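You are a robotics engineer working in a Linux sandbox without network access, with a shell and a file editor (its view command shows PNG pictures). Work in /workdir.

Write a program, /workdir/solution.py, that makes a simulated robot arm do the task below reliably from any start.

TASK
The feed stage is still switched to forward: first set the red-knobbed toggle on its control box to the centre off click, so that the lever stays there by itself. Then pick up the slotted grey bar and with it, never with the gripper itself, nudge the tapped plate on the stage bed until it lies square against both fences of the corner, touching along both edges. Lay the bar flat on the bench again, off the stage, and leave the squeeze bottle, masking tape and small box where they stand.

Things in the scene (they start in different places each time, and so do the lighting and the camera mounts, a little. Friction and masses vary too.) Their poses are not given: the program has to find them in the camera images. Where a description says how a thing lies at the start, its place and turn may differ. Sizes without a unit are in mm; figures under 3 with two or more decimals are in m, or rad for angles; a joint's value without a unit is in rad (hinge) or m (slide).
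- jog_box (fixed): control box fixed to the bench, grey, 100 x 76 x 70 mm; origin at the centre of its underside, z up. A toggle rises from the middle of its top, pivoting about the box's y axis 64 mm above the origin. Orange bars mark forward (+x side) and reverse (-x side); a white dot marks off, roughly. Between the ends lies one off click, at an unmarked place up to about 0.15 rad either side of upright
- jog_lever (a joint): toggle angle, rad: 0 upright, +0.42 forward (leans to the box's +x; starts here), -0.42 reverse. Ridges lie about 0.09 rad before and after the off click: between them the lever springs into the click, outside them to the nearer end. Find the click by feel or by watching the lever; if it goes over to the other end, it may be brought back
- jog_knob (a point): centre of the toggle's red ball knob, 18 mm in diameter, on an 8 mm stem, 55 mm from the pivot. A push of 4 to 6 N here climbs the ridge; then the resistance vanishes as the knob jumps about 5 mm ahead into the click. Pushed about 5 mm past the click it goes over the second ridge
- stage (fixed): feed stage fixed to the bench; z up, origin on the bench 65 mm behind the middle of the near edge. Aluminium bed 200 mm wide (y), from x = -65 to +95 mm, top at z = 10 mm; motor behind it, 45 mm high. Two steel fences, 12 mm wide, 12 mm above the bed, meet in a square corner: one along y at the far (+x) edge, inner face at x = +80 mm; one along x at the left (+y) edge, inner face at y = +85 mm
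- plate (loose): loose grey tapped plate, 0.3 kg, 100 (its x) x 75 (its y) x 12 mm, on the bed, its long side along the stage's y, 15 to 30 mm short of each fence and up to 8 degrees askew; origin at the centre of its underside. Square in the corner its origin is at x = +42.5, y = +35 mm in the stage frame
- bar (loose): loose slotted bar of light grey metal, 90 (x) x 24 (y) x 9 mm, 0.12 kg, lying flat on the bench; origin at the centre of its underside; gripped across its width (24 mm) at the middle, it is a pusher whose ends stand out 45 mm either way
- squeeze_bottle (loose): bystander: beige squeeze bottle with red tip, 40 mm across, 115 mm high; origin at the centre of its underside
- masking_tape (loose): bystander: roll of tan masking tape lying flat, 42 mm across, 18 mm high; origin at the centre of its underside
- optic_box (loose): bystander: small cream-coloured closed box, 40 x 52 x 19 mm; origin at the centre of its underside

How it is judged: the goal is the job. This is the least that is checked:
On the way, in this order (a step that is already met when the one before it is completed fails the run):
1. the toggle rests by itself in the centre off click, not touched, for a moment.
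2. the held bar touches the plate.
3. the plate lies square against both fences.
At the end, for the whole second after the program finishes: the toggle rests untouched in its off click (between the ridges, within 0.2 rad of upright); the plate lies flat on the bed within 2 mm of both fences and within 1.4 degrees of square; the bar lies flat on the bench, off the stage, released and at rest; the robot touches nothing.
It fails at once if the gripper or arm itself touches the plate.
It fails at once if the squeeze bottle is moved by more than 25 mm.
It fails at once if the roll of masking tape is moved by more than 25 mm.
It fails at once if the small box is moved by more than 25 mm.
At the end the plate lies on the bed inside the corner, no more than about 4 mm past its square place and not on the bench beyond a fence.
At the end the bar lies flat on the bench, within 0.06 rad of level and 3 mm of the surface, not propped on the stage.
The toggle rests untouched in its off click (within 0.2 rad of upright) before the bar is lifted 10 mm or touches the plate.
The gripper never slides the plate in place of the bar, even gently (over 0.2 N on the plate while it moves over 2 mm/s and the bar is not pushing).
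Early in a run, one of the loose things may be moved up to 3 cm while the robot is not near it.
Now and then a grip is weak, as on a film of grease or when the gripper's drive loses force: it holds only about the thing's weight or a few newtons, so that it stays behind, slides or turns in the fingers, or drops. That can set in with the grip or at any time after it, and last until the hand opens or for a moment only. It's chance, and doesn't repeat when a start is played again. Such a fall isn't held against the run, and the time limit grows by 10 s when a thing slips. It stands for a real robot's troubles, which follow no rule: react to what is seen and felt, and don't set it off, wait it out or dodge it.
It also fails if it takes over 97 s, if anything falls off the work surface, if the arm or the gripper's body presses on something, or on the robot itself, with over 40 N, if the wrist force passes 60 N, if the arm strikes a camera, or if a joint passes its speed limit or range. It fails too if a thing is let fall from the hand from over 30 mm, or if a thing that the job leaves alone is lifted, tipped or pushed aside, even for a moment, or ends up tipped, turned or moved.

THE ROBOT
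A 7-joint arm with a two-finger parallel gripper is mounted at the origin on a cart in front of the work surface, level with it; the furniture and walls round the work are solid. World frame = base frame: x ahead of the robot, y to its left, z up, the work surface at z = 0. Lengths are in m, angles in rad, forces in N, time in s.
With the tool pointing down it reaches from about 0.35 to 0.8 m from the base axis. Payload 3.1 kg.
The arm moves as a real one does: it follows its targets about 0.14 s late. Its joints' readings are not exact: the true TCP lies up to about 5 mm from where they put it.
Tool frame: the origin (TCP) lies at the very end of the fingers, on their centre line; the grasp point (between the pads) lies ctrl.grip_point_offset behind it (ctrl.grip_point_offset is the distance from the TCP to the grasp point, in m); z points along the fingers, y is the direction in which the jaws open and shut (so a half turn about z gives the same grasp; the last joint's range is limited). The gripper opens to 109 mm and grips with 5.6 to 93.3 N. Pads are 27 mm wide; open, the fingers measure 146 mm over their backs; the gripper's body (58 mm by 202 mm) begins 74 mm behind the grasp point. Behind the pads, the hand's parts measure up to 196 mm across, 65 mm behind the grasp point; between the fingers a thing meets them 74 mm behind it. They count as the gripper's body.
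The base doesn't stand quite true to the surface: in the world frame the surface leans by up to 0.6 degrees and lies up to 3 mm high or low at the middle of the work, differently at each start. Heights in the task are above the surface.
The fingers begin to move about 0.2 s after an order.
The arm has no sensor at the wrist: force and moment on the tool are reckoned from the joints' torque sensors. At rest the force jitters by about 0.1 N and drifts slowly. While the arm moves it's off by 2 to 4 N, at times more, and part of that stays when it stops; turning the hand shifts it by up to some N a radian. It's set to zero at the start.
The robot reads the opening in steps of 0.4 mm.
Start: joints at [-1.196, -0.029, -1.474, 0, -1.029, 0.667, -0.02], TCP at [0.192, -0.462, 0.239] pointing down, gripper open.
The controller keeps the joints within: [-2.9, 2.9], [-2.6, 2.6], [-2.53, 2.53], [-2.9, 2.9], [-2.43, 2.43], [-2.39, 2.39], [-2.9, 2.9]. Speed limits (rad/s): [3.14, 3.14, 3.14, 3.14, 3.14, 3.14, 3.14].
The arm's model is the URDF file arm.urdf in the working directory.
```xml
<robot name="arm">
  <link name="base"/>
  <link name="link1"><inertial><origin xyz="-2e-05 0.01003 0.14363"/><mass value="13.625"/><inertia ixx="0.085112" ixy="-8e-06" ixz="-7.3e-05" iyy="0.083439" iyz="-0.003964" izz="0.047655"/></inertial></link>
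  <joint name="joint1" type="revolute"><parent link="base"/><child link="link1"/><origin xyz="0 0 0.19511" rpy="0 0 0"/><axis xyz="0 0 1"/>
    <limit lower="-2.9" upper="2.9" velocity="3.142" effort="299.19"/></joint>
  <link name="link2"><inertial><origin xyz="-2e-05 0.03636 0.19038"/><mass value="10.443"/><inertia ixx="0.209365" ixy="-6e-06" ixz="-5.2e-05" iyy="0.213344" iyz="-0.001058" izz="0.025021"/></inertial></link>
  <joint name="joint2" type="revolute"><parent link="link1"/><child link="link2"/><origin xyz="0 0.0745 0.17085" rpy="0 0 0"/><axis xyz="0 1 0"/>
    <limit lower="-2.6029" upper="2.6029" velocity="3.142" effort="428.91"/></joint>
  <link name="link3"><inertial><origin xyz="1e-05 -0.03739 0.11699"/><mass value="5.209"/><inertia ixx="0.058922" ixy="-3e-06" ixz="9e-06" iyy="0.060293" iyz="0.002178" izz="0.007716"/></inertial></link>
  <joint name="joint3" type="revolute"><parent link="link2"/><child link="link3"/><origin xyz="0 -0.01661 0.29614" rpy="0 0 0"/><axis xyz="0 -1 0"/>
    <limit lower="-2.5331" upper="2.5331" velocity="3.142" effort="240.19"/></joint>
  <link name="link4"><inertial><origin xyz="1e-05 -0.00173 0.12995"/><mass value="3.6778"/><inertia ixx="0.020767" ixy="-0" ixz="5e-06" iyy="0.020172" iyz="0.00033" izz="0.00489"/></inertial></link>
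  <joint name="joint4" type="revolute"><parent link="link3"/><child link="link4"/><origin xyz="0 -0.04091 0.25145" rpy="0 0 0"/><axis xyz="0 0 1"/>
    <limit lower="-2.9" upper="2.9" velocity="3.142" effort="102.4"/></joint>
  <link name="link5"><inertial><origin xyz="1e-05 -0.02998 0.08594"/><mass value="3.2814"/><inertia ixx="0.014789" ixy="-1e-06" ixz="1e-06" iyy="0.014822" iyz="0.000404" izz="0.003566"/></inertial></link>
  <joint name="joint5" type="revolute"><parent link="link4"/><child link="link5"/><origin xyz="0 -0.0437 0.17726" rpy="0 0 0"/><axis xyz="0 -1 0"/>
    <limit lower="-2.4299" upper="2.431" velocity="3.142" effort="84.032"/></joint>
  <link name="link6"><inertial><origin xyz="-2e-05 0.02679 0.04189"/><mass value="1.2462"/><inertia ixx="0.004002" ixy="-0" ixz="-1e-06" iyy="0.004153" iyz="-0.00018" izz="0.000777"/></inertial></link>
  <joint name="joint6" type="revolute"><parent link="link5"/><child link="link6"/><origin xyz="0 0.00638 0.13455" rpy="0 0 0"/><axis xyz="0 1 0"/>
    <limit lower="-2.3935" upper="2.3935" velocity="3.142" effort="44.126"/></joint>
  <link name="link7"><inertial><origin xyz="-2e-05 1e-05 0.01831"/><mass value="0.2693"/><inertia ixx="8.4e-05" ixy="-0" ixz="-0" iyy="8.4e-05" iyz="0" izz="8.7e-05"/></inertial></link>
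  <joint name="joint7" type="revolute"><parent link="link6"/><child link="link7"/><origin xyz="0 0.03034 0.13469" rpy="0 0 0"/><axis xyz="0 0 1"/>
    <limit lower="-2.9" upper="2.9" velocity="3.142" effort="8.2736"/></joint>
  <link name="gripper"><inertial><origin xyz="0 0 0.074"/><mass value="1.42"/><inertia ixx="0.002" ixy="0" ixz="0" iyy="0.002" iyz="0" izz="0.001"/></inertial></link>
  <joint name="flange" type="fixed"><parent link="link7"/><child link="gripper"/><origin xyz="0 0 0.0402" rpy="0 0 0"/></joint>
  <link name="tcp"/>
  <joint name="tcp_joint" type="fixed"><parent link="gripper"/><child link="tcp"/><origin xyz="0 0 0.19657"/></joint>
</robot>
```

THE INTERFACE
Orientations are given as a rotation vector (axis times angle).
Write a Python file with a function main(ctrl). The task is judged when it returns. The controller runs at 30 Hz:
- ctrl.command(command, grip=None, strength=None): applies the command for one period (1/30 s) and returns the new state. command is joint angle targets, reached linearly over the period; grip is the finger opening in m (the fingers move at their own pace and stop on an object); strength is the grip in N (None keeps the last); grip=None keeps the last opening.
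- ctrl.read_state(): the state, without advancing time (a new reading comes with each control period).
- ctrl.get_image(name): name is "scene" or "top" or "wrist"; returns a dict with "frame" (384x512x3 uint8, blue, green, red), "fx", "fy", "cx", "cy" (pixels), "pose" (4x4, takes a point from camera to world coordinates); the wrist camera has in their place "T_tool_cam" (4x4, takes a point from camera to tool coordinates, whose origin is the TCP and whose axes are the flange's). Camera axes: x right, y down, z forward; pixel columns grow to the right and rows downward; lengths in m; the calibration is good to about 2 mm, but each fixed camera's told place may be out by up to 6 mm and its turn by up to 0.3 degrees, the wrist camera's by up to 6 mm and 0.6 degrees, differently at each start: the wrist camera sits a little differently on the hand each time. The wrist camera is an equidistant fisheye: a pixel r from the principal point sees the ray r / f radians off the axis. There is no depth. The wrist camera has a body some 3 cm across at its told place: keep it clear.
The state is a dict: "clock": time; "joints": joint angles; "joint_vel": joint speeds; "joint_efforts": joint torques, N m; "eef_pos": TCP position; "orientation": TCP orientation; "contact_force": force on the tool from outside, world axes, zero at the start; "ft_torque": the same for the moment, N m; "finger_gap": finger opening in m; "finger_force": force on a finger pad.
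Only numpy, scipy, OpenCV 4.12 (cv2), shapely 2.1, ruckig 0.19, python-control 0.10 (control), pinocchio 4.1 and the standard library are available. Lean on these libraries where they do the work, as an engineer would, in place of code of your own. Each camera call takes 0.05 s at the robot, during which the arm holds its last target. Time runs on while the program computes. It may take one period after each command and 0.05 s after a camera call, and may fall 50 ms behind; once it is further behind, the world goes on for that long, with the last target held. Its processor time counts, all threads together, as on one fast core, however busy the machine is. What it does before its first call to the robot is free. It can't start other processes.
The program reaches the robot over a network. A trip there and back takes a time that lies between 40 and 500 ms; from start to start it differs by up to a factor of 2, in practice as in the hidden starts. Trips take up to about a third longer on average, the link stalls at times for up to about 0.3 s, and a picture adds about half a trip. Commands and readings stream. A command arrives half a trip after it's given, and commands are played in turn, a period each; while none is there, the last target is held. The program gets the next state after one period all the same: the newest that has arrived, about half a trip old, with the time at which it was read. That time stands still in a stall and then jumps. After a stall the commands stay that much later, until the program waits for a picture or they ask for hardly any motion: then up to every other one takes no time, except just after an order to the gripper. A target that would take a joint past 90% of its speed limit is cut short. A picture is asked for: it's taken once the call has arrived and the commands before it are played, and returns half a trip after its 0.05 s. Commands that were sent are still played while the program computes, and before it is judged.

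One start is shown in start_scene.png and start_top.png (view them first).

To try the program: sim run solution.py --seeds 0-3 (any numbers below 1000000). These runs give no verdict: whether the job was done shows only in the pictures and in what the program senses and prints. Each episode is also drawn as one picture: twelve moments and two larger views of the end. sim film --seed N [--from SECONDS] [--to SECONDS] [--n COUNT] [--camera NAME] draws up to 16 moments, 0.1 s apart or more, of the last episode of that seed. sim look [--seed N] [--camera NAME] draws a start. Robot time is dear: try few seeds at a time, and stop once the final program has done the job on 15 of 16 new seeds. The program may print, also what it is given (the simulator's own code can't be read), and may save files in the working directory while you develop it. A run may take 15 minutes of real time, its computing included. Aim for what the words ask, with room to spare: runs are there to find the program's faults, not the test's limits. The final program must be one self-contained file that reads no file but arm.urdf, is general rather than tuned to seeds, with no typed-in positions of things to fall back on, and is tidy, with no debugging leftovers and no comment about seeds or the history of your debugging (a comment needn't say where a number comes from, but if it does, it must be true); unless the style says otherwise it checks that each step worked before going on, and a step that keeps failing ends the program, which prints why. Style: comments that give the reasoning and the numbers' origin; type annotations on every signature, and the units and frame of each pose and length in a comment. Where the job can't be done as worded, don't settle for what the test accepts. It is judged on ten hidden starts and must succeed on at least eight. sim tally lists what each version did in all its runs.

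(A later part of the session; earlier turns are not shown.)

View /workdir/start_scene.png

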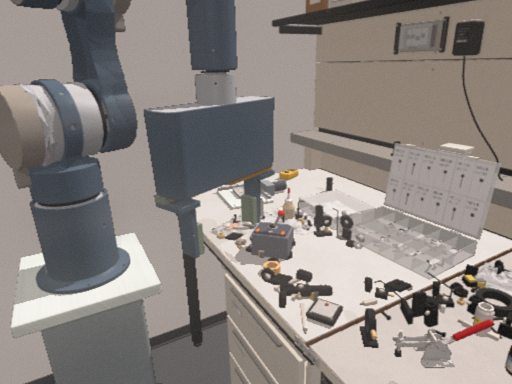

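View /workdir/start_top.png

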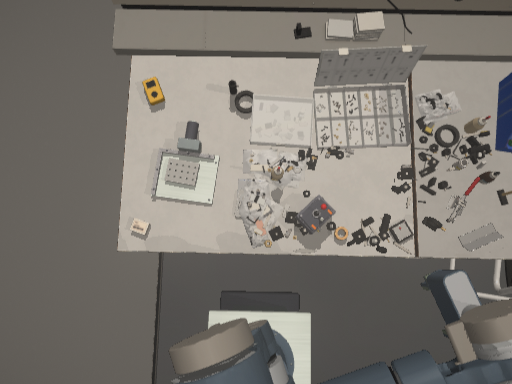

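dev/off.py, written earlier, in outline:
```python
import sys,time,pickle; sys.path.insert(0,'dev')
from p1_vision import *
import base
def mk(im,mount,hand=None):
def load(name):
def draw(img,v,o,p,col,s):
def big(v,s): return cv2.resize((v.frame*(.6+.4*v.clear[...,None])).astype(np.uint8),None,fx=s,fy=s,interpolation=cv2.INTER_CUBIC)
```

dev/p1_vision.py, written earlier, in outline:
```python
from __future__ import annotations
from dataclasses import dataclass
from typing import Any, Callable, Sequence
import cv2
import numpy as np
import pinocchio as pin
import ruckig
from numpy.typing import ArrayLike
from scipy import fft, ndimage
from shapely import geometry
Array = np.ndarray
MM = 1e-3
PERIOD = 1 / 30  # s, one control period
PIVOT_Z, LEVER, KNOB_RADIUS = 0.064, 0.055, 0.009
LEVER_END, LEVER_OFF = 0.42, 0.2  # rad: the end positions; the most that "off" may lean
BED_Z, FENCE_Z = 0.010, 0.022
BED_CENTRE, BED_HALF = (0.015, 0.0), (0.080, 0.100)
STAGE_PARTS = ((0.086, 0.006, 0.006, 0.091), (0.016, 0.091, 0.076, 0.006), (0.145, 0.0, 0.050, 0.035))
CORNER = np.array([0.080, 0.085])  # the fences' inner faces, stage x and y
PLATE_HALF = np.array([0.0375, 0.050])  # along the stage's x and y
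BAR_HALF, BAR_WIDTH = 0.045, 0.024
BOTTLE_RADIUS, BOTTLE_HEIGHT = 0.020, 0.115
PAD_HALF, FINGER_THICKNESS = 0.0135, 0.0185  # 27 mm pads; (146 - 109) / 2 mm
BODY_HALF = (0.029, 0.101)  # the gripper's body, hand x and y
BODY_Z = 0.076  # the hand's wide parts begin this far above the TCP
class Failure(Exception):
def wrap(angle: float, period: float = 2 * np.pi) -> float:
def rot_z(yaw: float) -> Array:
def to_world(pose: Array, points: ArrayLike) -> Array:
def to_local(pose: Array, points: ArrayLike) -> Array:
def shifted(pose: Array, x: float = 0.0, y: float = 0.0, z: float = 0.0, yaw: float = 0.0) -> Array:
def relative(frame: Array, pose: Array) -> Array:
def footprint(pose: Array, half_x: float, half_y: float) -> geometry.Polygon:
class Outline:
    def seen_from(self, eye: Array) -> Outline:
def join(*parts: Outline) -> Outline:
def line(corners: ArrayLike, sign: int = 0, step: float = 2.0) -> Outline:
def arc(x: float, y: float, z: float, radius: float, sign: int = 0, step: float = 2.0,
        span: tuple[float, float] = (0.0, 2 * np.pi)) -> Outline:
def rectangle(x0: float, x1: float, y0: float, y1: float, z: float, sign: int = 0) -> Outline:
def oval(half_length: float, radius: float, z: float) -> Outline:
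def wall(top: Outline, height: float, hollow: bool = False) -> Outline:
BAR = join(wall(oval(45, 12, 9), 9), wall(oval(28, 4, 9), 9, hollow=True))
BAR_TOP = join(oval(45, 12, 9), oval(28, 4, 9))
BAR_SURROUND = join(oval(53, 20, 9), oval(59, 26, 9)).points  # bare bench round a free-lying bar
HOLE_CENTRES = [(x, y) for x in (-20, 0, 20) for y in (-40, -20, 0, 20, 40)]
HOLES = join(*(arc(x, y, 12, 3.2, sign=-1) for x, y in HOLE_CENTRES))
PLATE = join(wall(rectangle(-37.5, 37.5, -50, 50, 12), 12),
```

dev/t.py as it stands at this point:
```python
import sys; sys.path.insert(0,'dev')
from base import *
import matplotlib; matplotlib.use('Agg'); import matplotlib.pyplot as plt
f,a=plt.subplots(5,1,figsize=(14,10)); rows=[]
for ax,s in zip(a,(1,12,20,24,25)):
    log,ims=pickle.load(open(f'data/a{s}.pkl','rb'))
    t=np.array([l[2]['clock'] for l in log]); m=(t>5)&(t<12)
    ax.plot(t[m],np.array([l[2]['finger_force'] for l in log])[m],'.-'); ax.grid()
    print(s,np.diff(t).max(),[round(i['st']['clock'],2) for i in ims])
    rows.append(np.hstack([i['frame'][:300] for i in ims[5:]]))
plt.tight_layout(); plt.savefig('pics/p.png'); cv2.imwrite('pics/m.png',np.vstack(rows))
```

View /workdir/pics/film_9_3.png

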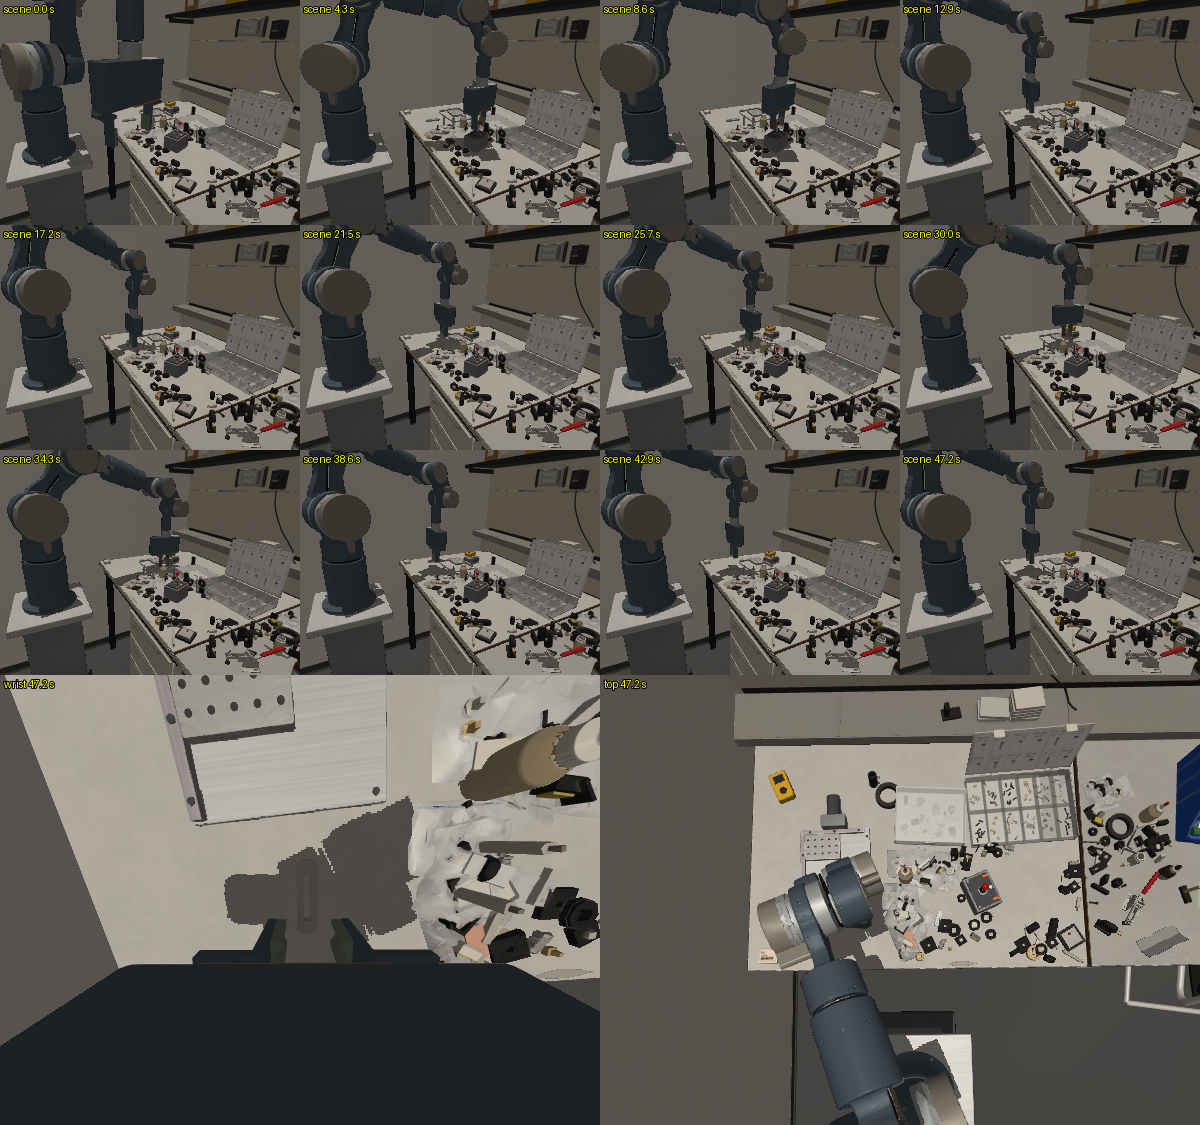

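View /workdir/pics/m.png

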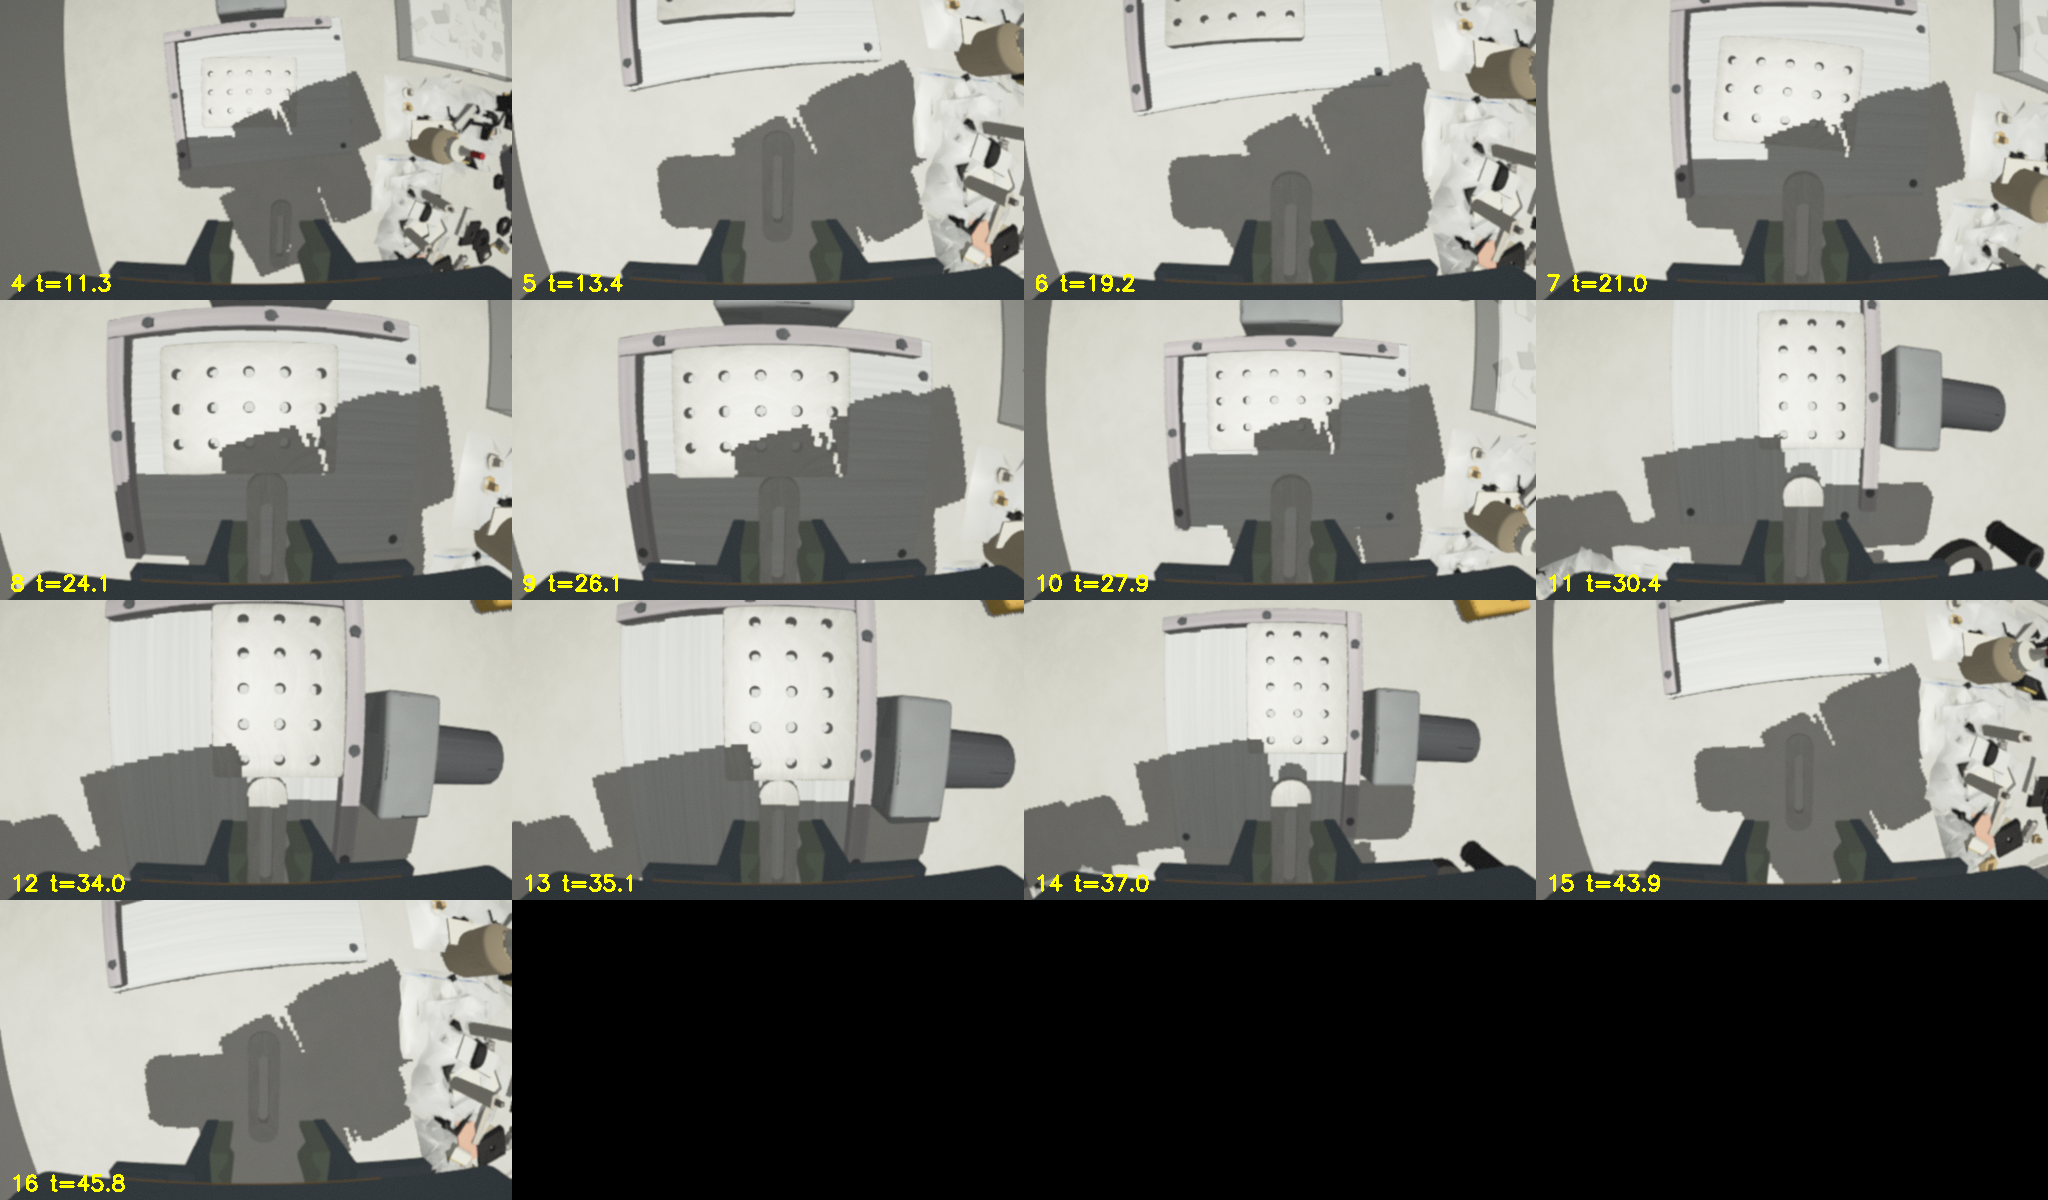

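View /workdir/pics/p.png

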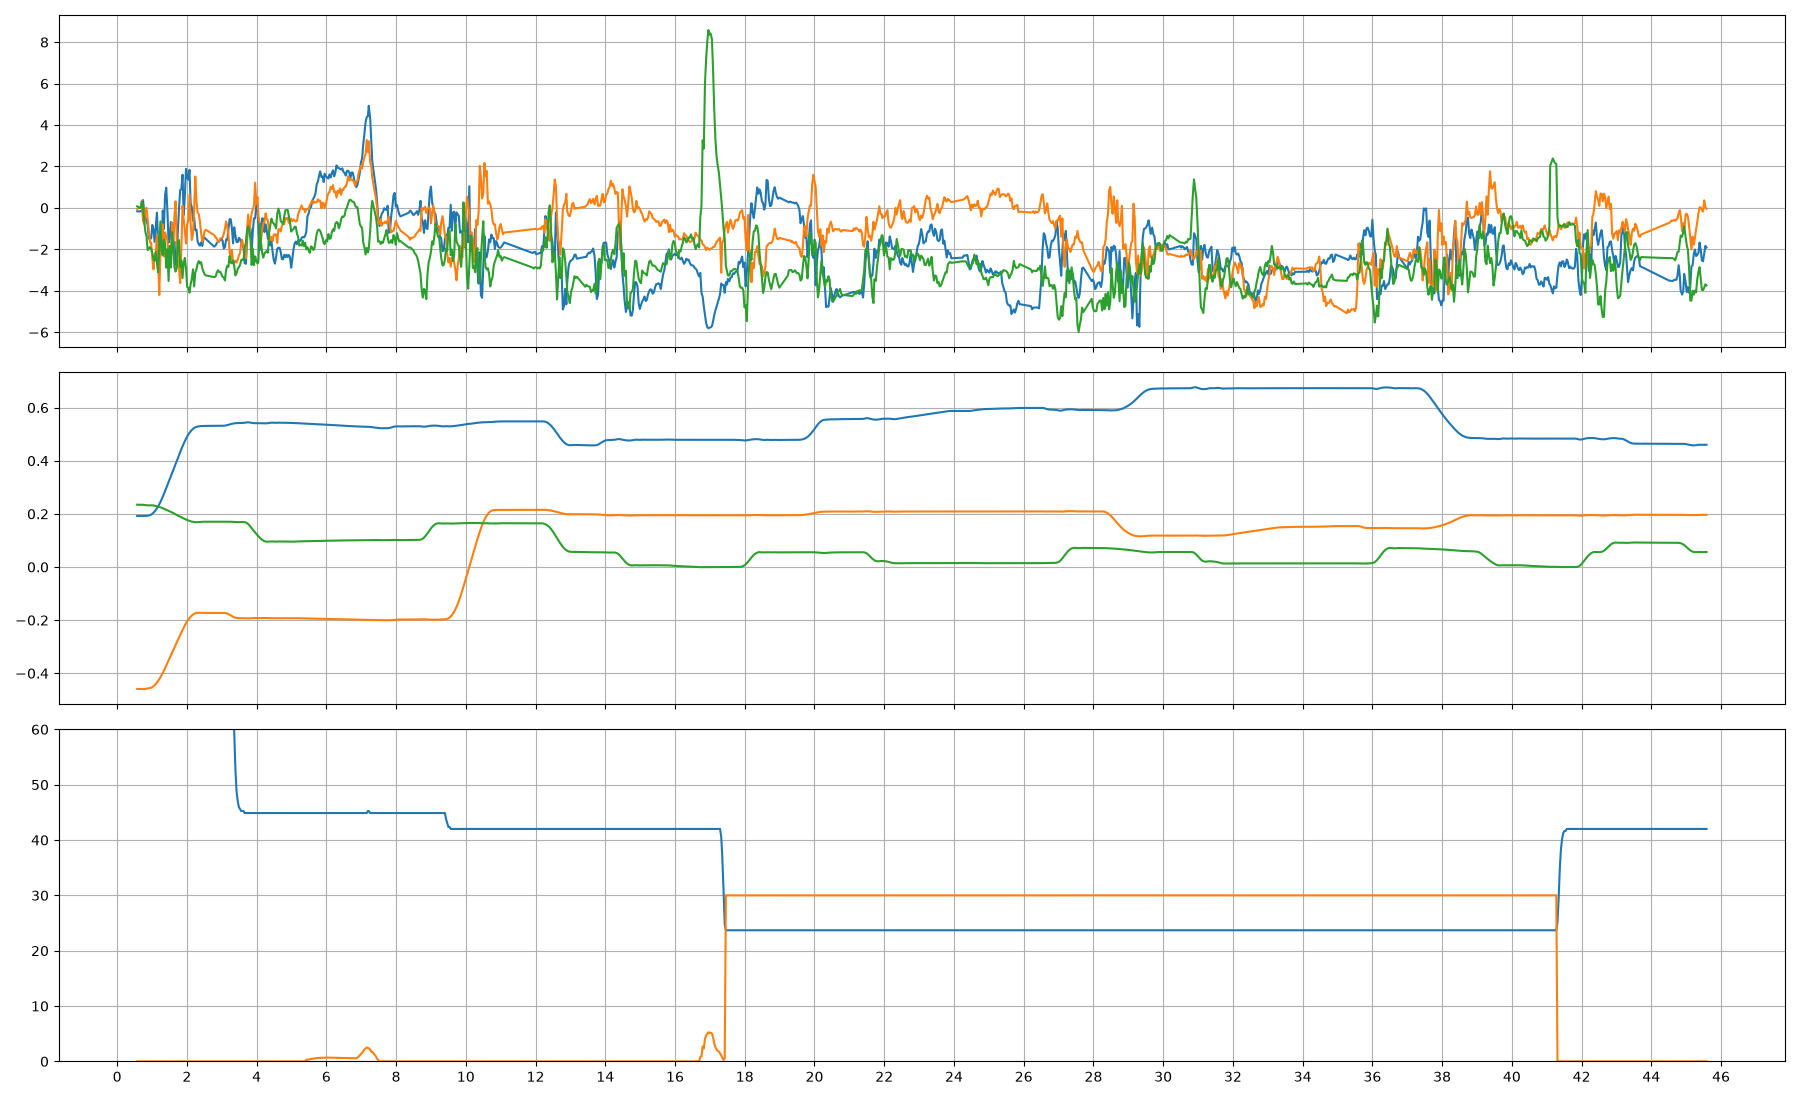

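```bash
cd /workdir; cat > dev/t.py <<'E'
from off import *
import p1_vision as P
import matplotlib; matplotlib.use('Agg'); import matplotlib.pyplot as plt
top,V,w,log=load('b3')
t=np.array([l[2]['clock'] for l in log]); X=np.array([l[2]['eef_pos'] for l in log]); C=np.array([base.fk(l[0])[:3,3] for l in log])
f,a=plt.subplots(3,4,figsize=(18,9))
for k,(t0,t1) in enumerate([(13.5,16),(21,23),(26,28),(30.5,32.5)]):
    m=(t>t0)&(t<t1)
    for i in range(3): a[i,k].plot(t[m],X[m,i]*1e3,t[m],C[m,i]*1e3); a[i,k].grid()
plt.tight_layout(); plt.savefig('pics/p.png')
H=[(x, y) for x in (-20, 0, 20) for y in (-40, -20, 0, 20, 40)]
rect=wall(rectangle(-37.5, 37.5, -50, 50, 12), 12)
variants={'cur':PLATE,'foot':join(rect,*(wall(arc(x,y,12,3.2),12,True) for x,y in H)),'dark':join(rect,*(arc(x,y,12,3.2,-1,1.2) for x,y in H)),'holes':join(*(arc(x,y,12,3.2,-1,1.2) for x,y in H)),'rect':rect}
for name,st0,idx in (('b0',[0.5695,0.2126,0.005,-0.205],(7,8,9,10,11)),('b3',[0.6367,0.2084,0.001,0.0199],(8,9,10,11,12,13))):
    top,V,w,log=load(name)
    for i in idx:
        v=V[i]; st,su=locate(v,STAGE,np.array(st0),.004,0,.002); g=shifted(st,.0425,.025,.01)
        c=search(v,PLATE,g,.035,.17,np.linalg.norm(v.eye-g[:3])/297,count=2)
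        print(name,i,'%.2f %.2f'%(c[0][1],c[1][1]),' | '.join('%s %s'%(k,(relative(st,refine(v,o,c[0][0],5e-5)[0])*1e3-[42.5,35,0,0])[[0,1,3]].round(1)) for k,o in variants.items()))
E
cd dev; cd ..; PYTHONPATH=dev python dev/t.py
```

View /workdir/pics/p.png

```text
Traceback (most recent call last):
  File "/workdir/dev/t.py", line 1, in <module>
    from off import *
  File "/workdir/dev/off.py", line 2, in <module>
    from p1_vision import *
  File "/workdir/dev/p1_vision.py", line 17, in <module>
    import cv2
ModuleNotFoundError: No module named 'cv2'
```

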